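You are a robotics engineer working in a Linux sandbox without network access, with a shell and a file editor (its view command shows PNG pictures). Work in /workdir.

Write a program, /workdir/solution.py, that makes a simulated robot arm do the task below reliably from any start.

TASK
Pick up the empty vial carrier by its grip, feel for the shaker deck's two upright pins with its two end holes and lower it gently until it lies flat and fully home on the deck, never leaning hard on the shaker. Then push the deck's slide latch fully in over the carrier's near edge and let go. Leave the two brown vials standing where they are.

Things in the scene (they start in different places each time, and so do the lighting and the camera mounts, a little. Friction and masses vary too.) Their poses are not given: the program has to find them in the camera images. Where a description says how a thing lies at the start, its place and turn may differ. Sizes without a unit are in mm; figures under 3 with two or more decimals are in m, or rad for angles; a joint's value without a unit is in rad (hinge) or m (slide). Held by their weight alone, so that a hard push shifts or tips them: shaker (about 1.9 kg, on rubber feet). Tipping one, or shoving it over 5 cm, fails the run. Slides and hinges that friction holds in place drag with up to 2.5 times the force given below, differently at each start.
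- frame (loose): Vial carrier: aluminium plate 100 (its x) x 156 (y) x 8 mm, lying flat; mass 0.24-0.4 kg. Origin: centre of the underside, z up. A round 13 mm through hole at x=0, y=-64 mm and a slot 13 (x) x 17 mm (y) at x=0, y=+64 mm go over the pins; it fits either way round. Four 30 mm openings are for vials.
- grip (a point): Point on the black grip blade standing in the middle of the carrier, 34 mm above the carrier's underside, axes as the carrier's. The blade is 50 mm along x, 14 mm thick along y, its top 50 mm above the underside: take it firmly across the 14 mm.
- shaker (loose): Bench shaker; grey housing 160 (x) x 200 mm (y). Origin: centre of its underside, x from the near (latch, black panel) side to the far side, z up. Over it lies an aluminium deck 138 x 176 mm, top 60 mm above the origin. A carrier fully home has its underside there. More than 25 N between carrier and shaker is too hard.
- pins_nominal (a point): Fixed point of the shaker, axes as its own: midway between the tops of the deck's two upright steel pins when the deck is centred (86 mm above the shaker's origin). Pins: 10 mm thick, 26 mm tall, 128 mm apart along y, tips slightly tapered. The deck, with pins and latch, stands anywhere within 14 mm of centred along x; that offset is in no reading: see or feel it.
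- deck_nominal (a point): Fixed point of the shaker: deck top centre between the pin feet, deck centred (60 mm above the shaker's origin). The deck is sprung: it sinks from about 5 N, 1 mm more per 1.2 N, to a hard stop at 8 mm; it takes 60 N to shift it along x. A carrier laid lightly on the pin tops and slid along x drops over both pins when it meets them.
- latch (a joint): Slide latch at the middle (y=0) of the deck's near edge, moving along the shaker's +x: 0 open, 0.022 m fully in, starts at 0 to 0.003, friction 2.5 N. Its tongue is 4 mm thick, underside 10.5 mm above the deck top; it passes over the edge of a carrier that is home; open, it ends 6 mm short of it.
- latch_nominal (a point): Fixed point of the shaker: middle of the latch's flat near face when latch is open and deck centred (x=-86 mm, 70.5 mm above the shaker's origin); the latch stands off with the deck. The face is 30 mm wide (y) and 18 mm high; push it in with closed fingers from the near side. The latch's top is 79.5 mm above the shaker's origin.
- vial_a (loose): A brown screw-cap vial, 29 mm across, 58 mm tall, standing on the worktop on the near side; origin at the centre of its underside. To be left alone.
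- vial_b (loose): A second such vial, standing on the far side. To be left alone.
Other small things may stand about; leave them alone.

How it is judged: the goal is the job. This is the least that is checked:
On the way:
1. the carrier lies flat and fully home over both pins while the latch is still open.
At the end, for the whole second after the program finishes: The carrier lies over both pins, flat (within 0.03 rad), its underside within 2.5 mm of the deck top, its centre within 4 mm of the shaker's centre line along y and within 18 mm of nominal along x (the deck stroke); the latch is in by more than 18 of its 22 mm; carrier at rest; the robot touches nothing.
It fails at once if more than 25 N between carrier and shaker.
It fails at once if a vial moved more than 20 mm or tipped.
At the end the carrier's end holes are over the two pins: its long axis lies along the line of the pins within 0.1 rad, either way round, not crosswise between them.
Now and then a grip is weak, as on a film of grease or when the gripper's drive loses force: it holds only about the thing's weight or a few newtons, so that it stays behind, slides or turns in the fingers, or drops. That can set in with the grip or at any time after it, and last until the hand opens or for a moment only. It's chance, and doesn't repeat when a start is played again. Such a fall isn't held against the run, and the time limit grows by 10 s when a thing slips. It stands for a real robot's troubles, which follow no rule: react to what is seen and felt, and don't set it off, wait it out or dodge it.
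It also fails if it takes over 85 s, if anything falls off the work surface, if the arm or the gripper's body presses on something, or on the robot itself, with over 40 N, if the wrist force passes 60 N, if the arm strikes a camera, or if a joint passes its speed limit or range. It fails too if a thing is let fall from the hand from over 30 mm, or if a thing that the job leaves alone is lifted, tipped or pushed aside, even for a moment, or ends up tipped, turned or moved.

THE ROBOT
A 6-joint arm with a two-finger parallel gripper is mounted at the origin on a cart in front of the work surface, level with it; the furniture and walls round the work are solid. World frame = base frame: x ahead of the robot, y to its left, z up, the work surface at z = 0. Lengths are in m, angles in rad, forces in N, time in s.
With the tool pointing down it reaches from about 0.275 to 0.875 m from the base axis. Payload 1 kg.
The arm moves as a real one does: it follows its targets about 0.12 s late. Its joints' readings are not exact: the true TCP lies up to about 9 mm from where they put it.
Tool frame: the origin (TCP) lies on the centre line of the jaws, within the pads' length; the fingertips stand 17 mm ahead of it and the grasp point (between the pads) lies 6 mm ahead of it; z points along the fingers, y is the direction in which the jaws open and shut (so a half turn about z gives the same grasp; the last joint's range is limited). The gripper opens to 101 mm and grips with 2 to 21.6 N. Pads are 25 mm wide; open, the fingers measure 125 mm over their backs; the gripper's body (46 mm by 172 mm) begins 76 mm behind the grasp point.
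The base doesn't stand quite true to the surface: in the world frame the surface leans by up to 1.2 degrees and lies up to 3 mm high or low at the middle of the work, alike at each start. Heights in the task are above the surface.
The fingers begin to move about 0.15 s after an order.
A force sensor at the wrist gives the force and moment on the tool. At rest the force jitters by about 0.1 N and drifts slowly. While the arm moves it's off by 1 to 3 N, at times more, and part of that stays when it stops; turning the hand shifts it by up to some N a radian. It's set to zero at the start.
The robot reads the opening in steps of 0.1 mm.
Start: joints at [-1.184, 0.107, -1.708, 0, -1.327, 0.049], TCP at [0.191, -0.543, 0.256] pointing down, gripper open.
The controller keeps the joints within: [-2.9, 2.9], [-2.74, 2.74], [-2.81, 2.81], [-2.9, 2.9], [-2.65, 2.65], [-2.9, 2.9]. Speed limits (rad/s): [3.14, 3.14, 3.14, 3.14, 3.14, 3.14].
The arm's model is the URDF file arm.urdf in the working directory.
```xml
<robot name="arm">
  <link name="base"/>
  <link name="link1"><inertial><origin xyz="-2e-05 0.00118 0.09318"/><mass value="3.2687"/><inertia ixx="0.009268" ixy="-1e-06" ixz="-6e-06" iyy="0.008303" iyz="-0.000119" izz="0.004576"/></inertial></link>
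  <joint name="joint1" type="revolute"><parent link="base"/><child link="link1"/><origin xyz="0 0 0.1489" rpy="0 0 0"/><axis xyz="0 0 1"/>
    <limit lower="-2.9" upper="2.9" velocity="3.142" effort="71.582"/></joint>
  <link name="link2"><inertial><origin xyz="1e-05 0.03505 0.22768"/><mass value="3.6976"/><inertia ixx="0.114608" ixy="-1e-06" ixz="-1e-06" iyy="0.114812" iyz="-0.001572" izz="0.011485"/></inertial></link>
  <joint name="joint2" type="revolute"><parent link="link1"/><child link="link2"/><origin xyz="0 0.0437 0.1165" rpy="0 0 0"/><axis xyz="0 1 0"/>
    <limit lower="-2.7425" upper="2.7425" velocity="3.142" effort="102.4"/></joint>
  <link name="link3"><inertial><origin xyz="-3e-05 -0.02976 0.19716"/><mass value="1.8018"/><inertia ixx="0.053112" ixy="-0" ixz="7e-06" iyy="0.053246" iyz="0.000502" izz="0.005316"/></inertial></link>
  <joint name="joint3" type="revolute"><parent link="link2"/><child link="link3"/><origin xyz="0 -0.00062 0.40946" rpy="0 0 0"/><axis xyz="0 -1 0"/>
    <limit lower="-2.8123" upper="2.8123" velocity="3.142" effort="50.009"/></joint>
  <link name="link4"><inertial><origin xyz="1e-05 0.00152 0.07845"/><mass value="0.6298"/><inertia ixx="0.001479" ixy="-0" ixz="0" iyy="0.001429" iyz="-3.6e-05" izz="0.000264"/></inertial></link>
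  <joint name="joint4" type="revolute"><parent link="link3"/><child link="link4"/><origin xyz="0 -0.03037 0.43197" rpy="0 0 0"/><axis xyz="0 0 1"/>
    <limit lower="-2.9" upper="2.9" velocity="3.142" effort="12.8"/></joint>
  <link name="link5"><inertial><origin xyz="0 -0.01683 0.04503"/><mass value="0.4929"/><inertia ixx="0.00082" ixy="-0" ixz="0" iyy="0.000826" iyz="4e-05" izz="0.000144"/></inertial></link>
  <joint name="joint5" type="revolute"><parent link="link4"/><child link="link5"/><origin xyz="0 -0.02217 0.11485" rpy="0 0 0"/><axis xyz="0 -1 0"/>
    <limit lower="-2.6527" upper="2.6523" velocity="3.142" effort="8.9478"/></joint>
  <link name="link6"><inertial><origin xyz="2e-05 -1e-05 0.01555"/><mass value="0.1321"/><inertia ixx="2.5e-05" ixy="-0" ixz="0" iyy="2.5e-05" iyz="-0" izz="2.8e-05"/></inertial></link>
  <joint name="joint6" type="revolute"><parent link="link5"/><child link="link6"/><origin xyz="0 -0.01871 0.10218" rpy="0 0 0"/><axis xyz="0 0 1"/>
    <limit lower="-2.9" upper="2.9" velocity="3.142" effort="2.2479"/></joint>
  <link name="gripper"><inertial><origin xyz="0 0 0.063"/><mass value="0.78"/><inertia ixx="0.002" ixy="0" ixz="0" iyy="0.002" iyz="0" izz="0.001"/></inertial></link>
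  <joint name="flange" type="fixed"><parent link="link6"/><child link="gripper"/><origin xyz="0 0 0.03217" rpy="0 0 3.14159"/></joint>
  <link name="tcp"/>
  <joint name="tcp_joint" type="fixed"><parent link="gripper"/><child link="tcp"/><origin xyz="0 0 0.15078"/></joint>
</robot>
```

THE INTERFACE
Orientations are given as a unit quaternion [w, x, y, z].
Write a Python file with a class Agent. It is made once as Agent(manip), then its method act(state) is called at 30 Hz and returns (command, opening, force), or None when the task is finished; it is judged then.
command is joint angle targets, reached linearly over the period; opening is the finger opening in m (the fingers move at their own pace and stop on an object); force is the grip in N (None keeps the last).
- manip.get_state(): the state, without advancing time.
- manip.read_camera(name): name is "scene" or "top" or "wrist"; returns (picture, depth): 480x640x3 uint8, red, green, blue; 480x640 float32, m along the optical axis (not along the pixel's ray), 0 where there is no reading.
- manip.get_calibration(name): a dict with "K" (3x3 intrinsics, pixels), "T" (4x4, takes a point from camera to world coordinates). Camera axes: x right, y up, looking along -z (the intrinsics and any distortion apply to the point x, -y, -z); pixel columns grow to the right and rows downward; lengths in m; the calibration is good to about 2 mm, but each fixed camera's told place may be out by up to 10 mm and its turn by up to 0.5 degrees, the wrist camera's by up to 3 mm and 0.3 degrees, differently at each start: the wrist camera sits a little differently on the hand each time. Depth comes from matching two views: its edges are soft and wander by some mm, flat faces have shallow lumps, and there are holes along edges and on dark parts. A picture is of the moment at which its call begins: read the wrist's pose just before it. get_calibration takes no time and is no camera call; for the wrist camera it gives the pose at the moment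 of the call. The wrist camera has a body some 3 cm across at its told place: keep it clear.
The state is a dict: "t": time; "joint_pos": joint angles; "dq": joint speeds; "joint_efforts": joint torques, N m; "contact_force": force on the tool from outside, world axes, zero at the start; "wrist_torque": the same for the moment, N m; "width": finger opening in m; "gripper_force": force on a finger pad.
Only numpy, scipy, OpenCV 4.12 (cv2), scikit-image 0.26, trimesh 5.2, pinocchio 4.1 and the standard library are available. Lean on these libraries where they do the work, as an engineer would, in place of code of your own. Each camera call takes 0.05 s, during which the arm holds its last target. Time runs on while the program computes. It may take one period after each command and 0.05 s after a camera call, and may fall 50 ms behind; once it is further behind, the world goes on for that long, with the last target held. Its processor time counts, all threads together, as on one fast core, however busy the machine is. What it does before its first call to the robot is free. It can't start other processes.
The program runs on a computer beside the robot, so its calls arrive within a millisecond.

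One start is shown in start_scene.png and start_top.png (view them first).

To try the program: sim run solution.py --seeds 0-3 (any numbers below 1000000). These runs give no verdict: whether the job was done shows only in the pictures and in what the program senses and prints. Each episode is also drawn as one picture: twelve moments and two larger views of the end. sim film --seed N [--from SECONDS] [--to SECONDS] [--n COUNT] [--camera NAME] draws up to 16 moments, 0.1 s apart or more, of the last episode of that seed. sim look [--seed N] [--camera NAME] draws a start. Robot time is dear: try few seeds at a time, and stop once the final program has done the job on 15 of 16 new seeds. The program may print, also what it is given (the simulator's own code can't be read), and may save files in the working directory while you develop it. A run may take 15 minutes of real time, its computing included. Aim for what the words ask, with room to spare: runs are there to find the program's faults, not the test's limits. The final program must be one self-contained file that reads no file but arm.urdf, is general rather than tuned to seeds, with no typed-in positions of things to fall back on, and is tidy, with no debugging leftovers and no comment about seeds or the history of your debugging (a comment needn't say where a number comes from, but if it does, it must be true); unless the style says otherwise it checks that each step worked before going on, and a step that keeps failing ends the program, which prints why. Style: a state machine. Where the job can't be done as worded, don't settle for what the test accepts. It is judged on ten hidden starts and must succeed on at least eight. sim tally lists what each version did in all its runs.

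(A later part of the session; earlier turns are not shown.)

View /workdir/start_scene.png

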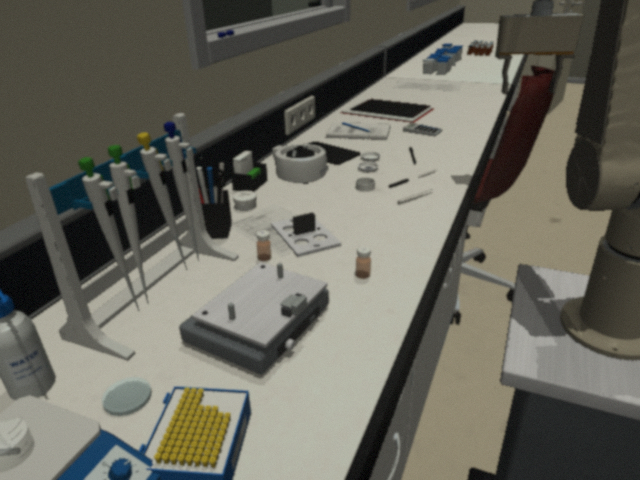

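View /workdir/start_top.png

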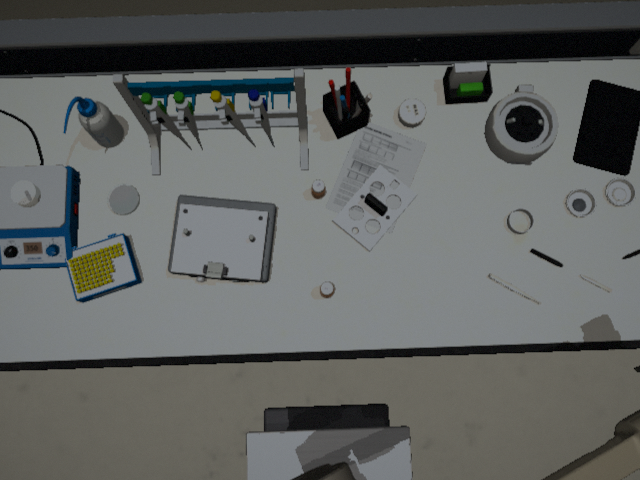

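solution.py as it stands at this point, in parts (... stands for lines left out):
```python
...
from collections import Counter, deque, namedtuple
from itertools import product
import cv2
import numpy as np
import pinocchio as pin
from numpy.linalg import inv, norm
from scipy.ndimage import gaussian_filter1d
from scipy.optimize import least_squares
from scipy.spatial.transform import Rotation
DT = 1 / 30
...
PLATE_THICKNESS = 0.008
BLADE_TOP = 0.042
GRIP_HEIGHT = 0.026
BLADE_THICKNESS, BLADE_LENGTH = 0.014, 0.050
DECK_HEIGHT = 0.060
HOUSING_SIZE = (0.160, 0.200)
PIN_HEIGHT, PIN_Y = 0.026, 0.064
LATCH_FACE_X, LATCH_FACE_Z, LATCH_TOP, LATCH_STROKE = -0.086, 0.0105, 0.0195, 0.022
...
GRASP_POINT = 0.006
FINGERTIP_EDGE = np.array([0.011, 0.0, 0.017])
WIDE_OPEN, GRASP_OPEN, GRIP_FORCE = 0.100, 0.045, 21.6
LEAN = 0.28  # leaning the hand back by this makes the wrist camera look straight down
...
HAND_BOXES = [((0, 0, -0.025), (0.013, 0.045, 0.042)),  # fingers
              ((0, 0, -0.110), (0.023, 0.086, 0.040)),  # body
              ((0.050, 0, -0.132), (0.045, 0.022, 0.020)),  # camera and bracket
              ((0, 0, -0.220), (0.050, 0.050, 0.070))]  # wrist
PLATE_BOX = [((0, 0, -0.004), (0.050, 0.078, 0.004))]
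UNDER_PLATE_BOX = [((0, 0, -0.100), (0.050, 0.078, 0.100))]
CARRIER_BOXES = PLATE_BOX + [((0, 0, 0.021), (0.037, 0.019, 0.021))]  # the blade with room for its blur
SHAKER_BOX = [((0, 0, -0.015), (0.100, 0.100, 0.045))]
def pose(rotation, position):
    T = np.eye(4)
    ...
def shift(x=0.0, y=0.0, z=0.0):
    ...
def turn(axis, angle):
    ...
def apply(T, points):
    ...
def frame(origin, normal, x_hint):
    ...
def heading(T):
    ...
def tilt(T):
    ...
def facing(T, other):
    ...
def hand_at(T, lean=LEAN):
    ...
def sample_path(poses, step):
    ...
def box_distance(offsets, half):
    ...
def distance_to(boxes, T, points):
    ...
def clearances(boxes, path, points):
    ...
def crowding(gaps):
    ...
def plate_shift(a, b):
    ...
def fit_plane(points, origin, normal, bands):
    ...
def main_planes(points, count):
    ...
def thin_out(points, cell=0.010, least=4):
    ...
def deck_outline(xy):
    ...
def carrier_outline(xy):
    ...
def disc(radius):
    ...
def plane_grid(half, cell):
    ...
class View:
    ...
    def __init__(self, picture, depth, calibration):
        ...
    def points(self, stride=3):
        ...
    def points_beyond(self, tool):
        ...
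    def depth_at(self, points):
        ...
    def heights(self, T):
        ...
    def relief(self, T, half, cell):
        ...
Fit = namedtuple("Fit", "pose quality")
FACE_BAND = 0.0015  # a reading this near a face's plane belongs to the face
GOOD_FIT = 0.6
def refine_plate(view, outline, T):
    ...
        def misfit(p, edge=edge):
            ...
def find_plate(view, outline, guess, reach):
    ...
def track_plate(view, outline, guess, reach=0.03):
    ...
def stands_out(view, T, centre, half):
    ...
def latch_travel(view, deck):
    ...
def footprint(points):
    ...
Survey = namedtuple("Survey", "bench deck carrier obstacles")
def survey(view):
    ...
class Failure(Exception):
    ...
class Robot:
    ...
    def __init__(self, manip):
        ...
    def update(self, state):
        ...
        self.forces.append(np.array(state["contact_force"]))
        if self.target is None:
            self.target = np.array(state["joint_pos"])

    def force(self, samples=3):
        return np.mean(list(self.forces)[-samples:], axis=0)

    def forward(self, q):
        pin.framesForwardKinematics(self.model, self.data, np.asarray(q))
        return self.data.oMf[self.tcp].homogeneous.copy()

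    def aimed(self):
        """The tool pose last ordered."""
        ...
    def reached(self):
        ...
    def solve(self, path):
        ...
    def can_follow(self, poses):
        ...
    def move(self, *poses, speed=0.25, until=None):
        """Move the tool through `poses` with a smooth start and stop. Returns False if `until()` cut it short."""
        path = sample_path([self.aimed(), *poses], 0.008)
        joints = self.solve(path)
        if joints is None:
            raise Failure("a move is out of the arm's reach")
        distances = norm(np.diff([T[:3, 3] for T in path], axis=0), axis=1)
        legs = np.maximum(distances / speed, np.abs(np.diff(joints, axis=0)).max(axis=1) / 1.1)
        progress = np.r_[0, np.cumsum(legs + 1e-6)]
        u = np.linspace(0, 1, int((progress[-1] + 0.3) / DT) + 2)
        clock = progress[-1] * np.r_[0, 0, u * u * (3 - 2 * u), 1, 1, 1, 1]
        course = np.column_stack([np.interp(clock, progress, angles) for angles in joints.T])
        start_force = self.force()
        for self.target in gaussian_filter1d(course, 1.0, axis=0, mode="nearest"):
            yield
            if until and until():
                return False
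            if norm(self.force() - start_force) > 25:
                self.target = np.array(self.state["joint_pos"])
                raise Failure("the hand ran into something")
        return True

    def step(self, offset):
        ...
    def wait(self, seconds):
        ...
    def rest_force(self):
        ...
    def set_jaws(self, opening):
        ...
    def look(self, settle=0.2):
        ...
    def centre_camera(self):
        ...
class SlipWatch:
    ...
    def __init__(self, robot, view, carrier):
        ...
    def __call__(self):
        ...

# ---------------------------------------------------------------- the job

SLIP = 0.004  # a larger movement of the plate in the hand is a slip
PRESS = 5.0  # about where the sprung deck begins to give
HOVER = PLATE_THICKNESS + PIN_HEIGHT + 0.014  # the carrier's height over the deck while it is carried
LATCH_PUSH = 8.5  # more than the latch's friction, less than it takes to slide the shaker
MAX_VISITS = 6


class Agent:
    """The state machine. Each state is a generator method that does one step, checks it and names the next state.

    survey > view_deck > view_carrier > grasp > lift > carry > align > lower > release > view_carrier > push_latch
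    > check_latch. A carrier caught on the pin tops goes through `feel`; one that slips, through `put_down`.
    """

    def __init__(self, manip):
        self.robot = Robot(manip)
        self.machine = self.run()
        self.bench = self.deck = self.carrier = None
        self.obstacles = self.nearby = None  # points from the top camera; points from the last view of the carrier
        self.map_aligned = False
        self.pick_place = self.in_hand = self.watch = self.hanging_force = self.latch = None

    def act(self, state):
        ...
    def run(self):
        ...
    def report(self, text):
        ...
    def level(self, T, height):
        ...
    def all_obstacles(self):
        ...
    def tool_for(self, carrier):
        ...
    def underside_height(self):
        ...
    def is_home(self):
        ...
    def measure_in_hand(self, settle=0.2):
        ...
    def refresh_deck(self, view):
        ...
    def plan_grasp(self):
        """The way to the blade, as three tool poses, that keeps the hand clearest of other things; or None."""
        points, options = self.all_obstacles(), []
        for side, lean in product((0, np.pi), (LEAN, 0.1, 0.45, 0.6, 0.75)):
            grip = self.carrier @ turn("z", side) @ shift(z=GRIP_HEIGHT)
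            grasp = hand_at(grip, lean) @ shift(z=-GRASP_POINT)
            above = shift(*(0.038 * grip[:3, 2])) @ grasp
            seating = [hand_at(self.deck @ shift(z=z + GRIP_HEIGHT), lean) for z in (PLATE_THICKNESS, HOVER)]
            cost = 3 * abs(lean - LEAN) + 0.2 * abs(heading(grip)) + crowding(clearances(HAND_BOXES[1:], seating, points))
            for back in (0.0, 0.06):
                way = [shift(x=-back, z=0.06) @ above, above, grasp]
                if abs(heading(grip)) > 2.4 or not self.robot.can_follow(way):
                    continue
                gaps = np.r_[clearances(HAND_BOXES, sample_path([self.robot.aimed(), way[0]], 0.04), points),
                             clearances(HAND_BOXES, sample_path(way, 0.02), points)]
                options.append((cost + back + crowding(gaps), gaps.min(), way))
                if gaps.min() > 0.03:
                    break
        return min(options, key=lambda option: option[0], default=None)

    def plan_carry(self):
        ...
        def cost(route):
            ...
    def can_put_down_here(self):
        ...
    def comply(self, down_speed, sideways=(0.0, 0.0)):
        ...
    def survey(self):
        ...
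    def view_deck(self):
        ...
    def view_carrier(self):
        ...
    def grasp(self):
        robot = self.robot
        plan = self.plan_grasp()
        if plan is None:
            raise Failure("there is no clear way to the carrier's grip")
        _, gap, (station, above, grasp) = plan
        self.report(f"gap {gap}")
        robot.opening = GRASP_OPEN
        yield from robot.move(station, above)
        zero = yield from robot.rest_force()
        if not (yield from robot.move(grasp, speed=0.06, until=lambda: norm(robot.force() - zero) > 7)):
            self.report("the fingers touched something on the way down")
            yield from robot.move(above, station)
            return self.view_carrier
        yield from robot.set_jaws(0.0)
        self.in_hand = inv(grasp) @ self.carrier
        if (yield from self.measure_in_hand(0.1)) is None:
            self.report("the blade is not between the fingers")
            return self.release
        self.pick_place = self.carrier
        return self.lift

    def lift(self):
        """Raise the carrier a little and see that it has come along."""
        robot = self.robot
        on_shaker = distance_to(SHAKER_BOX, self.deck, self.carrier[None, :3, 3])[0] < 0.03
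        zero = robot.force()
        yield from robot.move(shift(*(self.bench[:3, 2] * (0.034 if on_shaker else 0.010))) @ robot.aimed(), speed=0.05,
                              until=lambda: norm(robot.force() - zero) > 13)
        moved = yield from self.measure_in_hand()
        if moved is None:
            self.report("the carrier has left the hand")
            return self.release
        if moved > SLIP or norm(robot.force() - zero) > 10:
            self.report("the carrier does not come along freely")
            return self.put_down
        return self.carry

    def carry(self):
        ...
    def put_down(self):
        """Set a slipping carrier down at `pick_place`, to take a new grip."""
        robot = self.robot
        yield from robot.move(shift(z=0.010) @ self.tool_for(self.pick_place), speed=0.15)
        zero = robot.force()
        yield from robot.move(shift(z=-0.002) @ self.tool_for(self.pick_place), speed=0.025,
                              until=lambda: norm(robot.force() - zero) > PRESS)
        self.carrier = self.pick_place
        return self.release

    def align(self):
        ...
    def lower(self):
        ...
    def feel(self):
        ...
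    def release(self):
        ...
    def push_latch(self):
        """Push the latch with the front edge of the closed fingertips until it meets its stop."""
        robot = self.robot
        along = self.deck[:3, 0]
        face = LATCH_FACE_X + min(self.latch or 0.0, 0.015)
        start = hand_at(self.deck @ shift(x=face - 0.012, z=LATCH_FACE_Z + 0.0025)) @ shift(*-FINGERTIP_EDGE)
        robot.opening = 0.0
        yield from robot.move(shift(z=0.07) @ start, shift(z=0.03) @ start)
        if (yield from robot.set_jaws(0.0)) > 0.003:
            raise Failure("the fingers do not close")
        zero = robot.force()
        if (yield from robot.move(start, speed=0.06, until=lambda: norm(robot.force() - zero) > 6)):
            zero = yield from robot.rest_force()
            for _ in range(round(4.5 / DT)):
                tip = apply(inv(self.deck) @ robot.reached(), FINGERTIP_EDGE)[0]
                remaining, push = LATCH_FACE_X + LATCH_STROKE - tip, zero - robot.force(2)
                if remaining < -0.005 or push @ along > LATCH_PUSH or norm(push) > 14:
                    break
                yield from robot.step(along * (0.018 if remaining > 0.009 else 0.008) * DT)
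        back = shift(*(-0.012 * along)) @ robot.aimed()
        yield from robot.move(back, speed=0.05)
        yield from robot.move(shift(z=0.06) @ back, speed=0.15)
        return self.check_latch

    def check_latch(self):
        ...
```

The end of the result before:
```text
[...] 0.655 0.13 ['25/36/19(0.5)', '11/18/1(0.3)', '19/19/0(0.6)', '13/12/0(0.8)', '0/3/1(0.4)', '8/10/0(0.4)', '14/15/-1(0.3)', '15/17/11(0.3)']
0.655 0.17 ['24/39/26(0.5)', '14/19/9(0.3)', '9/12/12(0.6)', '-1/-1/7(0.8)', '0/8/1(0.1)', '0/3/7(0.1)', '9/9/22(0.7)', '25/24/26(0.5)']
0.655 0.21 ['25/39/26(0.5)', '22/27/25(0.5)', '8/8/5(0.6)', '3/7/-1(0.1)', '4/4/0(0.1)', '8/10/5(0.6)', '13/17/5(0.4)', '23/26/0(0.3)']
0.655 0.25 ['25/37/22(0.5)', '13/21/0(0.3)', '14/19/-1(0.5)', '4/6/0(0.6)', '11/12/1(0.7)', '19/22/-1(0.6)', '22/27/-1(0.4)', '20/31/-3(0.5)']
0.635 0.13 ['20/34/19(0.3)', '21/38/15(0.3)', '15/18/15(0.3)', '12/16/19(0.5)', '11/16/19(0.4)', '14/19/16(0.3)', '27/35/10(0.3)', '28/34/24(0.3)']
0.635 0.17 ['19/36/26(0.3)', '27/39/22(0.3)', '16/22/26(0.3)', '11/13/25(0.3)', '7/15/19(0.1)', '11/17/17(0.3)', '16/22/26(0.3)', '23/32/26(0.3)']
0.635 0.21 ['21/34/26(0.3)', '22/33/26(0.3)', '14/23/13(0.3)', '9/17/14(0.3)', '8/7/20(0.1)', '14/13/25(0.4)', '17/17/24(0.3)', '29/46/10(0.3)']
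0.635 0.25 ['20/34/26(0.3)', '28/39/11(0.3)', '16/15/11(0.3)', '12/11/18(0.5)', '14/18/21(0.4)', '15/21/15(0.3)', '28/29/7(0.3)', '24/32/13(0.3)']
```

```bash
cd /workdir; python3 - <<'E'
s=open('p2.py').read()
s=s.replace('''        """The way to the blade, as three tool poses, that keeps the hand clearest of other things; or None."""''','''        """The approach to the blade that keeps the hand clearest of other things, now and when seating; or None."""''')
s=s.replace('''            cost = 3 * abs(lean - LEAN) + 0.2 * abs(heading(grip)) + crowding(clearances(HAND_BOXES[1:], seating, points))
''','''            cost = (3 * abs(lean - LEAN) + 0.2 * abs(heading(grip)) + 100 * self.blocked[side, lean]
                    + crowding(clearances(HAND_BOXES[1:], seating, points)))
''')
s=s.replace("options.append((cost + back + crowding(gaps), gaps.min(), way))","options.append(Approach(cost + back + crowding(gaps), (side, lean), *way))")
s=s.replace("return min(options, key=lambda option: option[0], default=None)\n\n    def plan_carry","return min(options, key=lambda option: option.cost, default=None)\n\n    def plan_carry")
s=s.replace("MAX_VISITS = 6\n",'MAX_VISITS = 6\n\nApproach = namedtuple("Approach", "cost style station above grasp")\n')
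s=s.replace("        self.map_aligned = False\n","        self.map_aligned = False\n        self.blocked = Counter()  # styles of approach that have met something\n")
a=s.index("        _, gap, (station"); b=s.index("        yield from robot.set_jaws(0.0)\n        self.in_hand")
s=s[:a]+'''        robot.opening = GRASP_OPEN
        yield from robot.move(plan.station)
        for target, speed, limit in ((plan.above, 0.15, 9), (plan.grasp, 0.06, 7)):
            if not (yield from robot.move(target, speed=speed, until=robot.feels(limit))):
                self.report("the hand touched something on its way down")
                self.blocked[plan.style] += 1
                yield from robot.move(*([plan.above] if target is plan.grasp else []), plan.station, speed=0.15)
                return self.view_carrier
'''+s[b:]
s=s.replace("self.in_hand = inv(grasp)","self.in_hand = inv(plan.grasp)")
s=s.replace('''    def forward(self, q):''','''    def feels(self, limit):
        """A test for whether the force has changed by more than `limit` from what it is now."""
        zero = self.force()
        return lambda: norm(self.force() - zero) > limit

    def forward(self, q):''')
s=s.replace("        start_force = self.force()\n","        struck = self.feels(25)\n").replace("if norm(self.force() - start_force) > 25:","if struck():")
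s=s.replace('''        zero = robot.force()
        yield from robot.move(shift(*(self.bench[:3, 2] * (0.034 if on_shaker else 0.010))) @ robot.aimed(), speed=0.05,
                              until=lambda: norm(robot.force() - zero) > 13)''','''        rise = self.bench[:3, 2] * (PIN_HEIGHT + 0.008 if on_shaker else 0.010)
        snagged = robot.feels(12)
        yield from robot.move(shift(*rise) @ robot.aimed(), speed=0.05, until=snagged)''')
s=s.replace("moved > SLIP or norm(robot.force() - zero) > 10","moved > SLIP or snagged()")
s=s.replace('''        zero = robot.force()
        yield from robot.move(shift(z=-0.002) @ self.tool_for(self.pick_place), speed=0.025,
                              until=lambda: norm(robot.force() - zero) > PRESS)''','''        yield from robot.move(shift(z=-0.002) @ self.tool_for(self.pick_place), speed=0.025, until=robot.feels(PRESS))''')
s=s.replace("yield from robot.move(shift(z=0.010) @ self.tool_for(self.pick_place), speed=0.15)","""if self.carrier[2, 3] > self.pick_place[2, 3] + 0.012:
            yield from robot.move(shift(z=0.008) @ self.tool_for(self.pick_place), speed=0.15, until=robot.feels(8))""")
s=s.replace('''        zero = robot.force()
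        if (yield from robot.move(start, speed=0.06, until=lambda: norm(robot.force() - zero) > 6)):''','''        if (yield from robot.move(start, speed=0.06, until=robot.feels(6))):''')
open('p2.py','w').write(s)
E
cat p1.py p2.py > solution.py; cat > inj.py <<'E'

_B=Agent
class Agent(_B):
    fired=False;on=False
    def act(s,st):
        o=super().act(st)
        if o is None:return o
        kind,arg=MODE
        if not s.fired:
            d=abs((inv(s.deck)@s.robot.reached())[1,3]) if s.name=='carry' else 9
            if kind in('drop','weak') and (s.name==arg or (not isinstance(arg,str) and d<arg)): s.fired=s.on=True;print('   INJECT',st['t'])
            if kind=='deck' and s.name=='align' : s.fired=True
            if kind=='deck' and s.name=='lift': s.fired=True;s.deck=s.deck@shift(*arg[:2])@turn('z',arg[2])
        if s.on and s.robot.opening>.02:s.on=False
        if s.on and kind=='drop':
            s.n=getattr(s,'n',0)+1
            if s.n<9:return o[0],.022,o[2]
        if s.on and kind=='weak':return o[0],o[1],2.0
        return o
E
cat > inj.sh <<'E'
(cat solution.py dbg.py; echo "MODE=$2"; cat inj.py) > inj_$1.py; echo "=== $2"; sim run inj_$1.py --seeds $1
E
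sh inj.sh 5 "('deck',(.0035,.0015,0))"; sh inj.sh 3 "('drop',.10)"; sh inj.sh 4 "('drop',.02)";  sh inj.sh 8 "('weak',.3)"
```

```text
=== ('deck',(.0035,.0015,0))
seed 5: ran (33.94 s, 0.82 s of it while the program computed)
  peaks (forces smoothed over 0.04 s; joint_speed as a share of its limit): {'wrist_N': 10.23, 'joint_speed': 0.45}
  printed:
      0.0 s  survey
      0.0 s  view_deck
    ID 41863600 camoff 0.9 [ 0.498 -0.124] [0.644 0.137] 1.98
      2.7 s  view_carrier
      4.5 s  grasp
            moved 1.2 hand [-7.1 -0.3 32. ] rel [107.5 278.8 -53.2] -1.074 0.005 w 0.013938 21.6
      9.4 s  lift
            moved 0.1 hand [-7.1 -0.2 32. ] rel [103.7 277.3 -44. ] -1.073 0.006 w 0.013938 21.6
     10.4 s  carry
     14.7 s  align
            moved 0.1 hand [-7.1 -0.2 31.9] rel [ 0.1  0.2 48.2] 0.001 0.0 w 0.013938 21.6
     16.3 s  lower
            moved 0.3 hand [-7.1 -0.1 31.9] rel [ 2.5 -0.3 32.2] -0.002 0.005 w 0.013938 21.6
     17.4 s  the carrier is held up 24 mm over the deck
     17.4 s  feel
     19.4 s  lower
            moved 0.5 hand [-7.  -0.3 31.9] rel [-1.8  0.8  6.7] 0.008 0.001 w 0.013938 21.6
     21.9 s  release
     23.3 s  view_carrier
     24.3 s  push_latch
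     31.4 s  check_latch
     32.5 s  the latch is in by 22.4 mm
     32.5 s  done: the carrier is home and the latch is in
seed 5 drawn, picture: /workdir/pics/film_22_5.png
1 run
=== ('drop',.10)
seed 3: ran (47.05 s, 1.53 s of it while the program computed)
  peaks (forces smoothed over 0.04 s; joint_speed as a share of its limit): {'wrist_N': 10.4, 'joint_speed': 0.46}
  printed:
      0.0 s  survey
      0.0 s  view_deck
    ID 74054298 camoff 0.2 [ 0.529 -0.21 ] [0.466 0.123] 2.13
      2.5 s  view_carrier
      4.5 s  grasp
            moved 1.7 hand [-8.1 -0.2 32.2] rel [-47.6 339.4 -51.9] -1.041 0.01 w 0.013938 21.6
      9.2 s  lift
            moved 0.2 hand [-8.1 -0.  32.2] rel [-48.5 338.9 -42.4] -1.041 0.008 w 0.013938 21.6
     10.2 s  carry
       INJECT 13.575
     13.8 s  the carrier is slipping
     14.0 s  the carrier has left the hand
     14.0 s  release
     15.5 s  view_carrier
     17.6 s  grasp
            moved 3.2 hand [-10.3  -0.2  30.7] rel [-120.2  178.3  -52. ] -0.989 0.007 w 0.013938 21.6
     22.9 s  lift
            moved 0.2 hand [-10.2  -0.2  30.8] rel [-121.3  177.9  -42.6] -0.989 0.005 w 0.013938 21.6
     24.0 s  carry
     28.8 s  align
            moved 0.2 hand [-10.3  -0.2  30.7] rel [-0.4  0.1 47.9] 0.0 0.001 w 0.013938 21.6
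     30.5 s  lower
            moved 0.3 hand [-10.3  -0.2  30.7] rel [ 1.8 -0.6  5.9] 0.001 0.001 w 0.013938 21.6
     34.5 s  release
     36.0 s  view_carrier
     36.9 s  push_latch
     44.5 s  check_latch
     45.6 s  the latch is in by 22.2 mm
     45.6 s  done: the carrier is home and the latch is in
seed 3 drawn, picture: /workdir/pics/film_23_3.png
1 run
=== ('drop',.02)
seed 4: ran (26.11 s, 1.02 s of it while the program computed)
  peaks (forces smoothed over 0.04 s; joint_speed as a share of its limit): {'wrist_N': 10.66, 'joint_speed': 0.44}
  printed:
      0.0 s  survey
      0.0 s  view_deck
    ID 06549948 camoff 0.1 [0.522 0.125] [ 0.535 -0.194] 2.63
      3.3 s  view_carrier
      5.3 s  grasp
            moved 1.7 hand [-7.5 -0.2 32.6] rel [  67.  -317.2  -52.4] -0.35 0.006 w 0.013938 21.6
      9.4 s  lift
            moved 0.3 hand [-7.5 -0.  32.6] rel [  65.9 -317.2  -43.3] -0.347 0.006 w 0.013938 21.6
     10.5 s  carry
       INJECT 13.2833
     13.5 s  the carrier is slipping
     13.7 s  the carrier has left the hand
     13.7 s  release
     15.2 s  view_carrier
     16.1 s  push_latch
     23.6 s  check_latch
     24.7 s  the latch is in by 22.5 mm
     24.7 s  done: the carrier is home and the latch is in
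seed 4 drawn, picture: /workdir/pics/film_24_4.png
1 run
=== ('weak',.3)
seed 8: stopped at 35.87 s: the arm or the gripper's body pressed on something with over 40 N (gripper body/arm wrist3 on pipette_stand_c22) (35.87 s, 3.14 s of it while the program computed)
  peaks (forces smoothed over 0.04 s; joint_speed as a share of its limit): {'wrist_N': 41.9, 'joint_speed': 0.43}
  printed:
      0.0 s  survey
      0.0 s  view_deck
    ID 88197375 camoff -1.1 [0.554 0.197] [ 0.528 -0.25 ] 3.0
      3.5 s  view_carrier
      5.9 s  grasp
            moved 0.7 hand [-7.4 -0.  31.5] rel [ -75.7 -449.   -52.4] -0.212 0.008 w 0.013938 21.6
      9.9 s  lift
            moved 0.2 hand [-7.5  0.  31.5] rel [ -76.5 -449.1  -43.2] -0.21 0.011 w 0.013938 21.6
     10.9 s  carry
       INJECT 12.8917
     13.5 s  the carrier is slipping
            moved 26.5 hand [-13.   -5.2  37.2] rel [ -26.7 -126.2   41.7] -0.038 0.202 w 0.016463000000000002 1.9
     13.6 s  carry
     14.2 s  the carrier is slipping
            moved 21.0 hand [-11.8   0.1  43.4] rel [ -23.4 -131.7   36.7] -0.061 0.054 w 0.013938 2.0
     14.4 s  carry
     15.2 s  the carrier is slipping
            moved 19.2 hand [-19.7  -2.9  46.1] rel [ 15.7 -90.1  41.6] -0.004 0.158 w 0.014342 1.9
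     15.3 s  carry
     15.7 s  the carrier is slipping
            moved 10.8 hand [-24.7  -1.9  49.8] rel [ 12.1 -90.9  37.1] -0.017 0.204 w 0.013938 2.0
     15.8 s  carry
     16.6 s  the carrier is slipping
            moved 28.0 hand [-37.9   0.1  45.1] rel [  8.3 -71.4  44.5] -0.024 0.33 w 0.013635 2.0
     16.8 s  carry
     17.2 s  the carrier is slipping
     17.3 s  the carrier has left the hand
     17.3 s  release
     18.9 s  view_carrier
     21.2 s  grasp
     23.8 s  the hand touched something on its way down
     24.9 s  view_carrier
     25.9 s  grasp
     27.8 s  the hand touched something on its way down
     28.8 s  view_carrier
     29.7 s  grasp
     31.9 s  the hand touched something on its way down
     33.0 s  view_carrier
     33.9 s  grasp
     35.8 s  the hand touched something on its way down
seed 8 drawn, picture: /workdir/pics/film_25_8.png
1 run
```

View /workdir/pics/film_25_8.png

```bash
cd /workdir; sim film --seed 8 --from 12.8 --to 18 --n 16 --camera wrist; sim film --seed 3 --from 13.4 --to 15 --n 12 --camera scene; sim tally | tail -6
```

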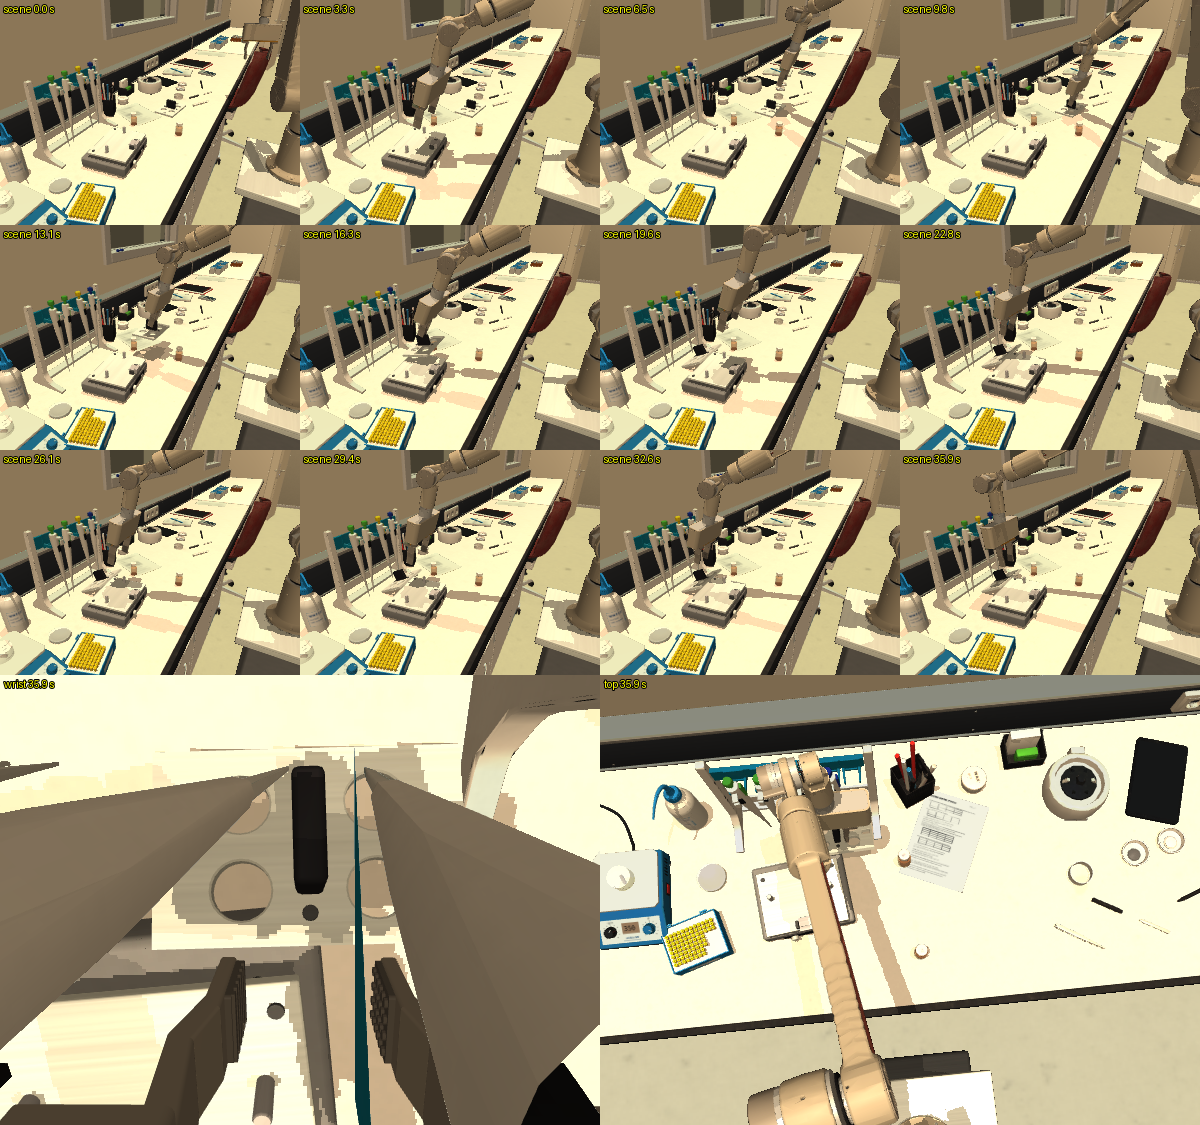

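```text
picture: /workdir/pics/part_2_8.png
picture: /workdir/pics/part_3_3.png
version 4, dev.py: 7 runs, on seeds 0-2,5-8; peak wrist force 11 N, highest fall 0 mm, largest shift of a thing to be left alone 0 mm
version 5, inj_5.py: 1 runs, on seeds 5; peak wrist force 10 N, highest fall 0 mm, largest shift of a thing to be left alone 0 mm
version 6, inj_3.py: 1 runs, on seeds 3; peak wrist force 10 N, highest fall 9 mm, largest shift of a thing to be left alone 34 mm
version 7, inj_4.py: 1 runs, on seeds 4; peak wrist force 11 N, highest fall 10 mm, largest shift of a thing to be left alone 0 mm
version 8, inj_8.py: 1 runs, on seeds 8; peak wrist force 42 N, highest fall 7 mm, largest shift of a thing to be left alone 0 mm
The program as it stands hasn't run.
```

View /workdir/pics/part_2_8.png

View /workdir/pics/part_3_3.png

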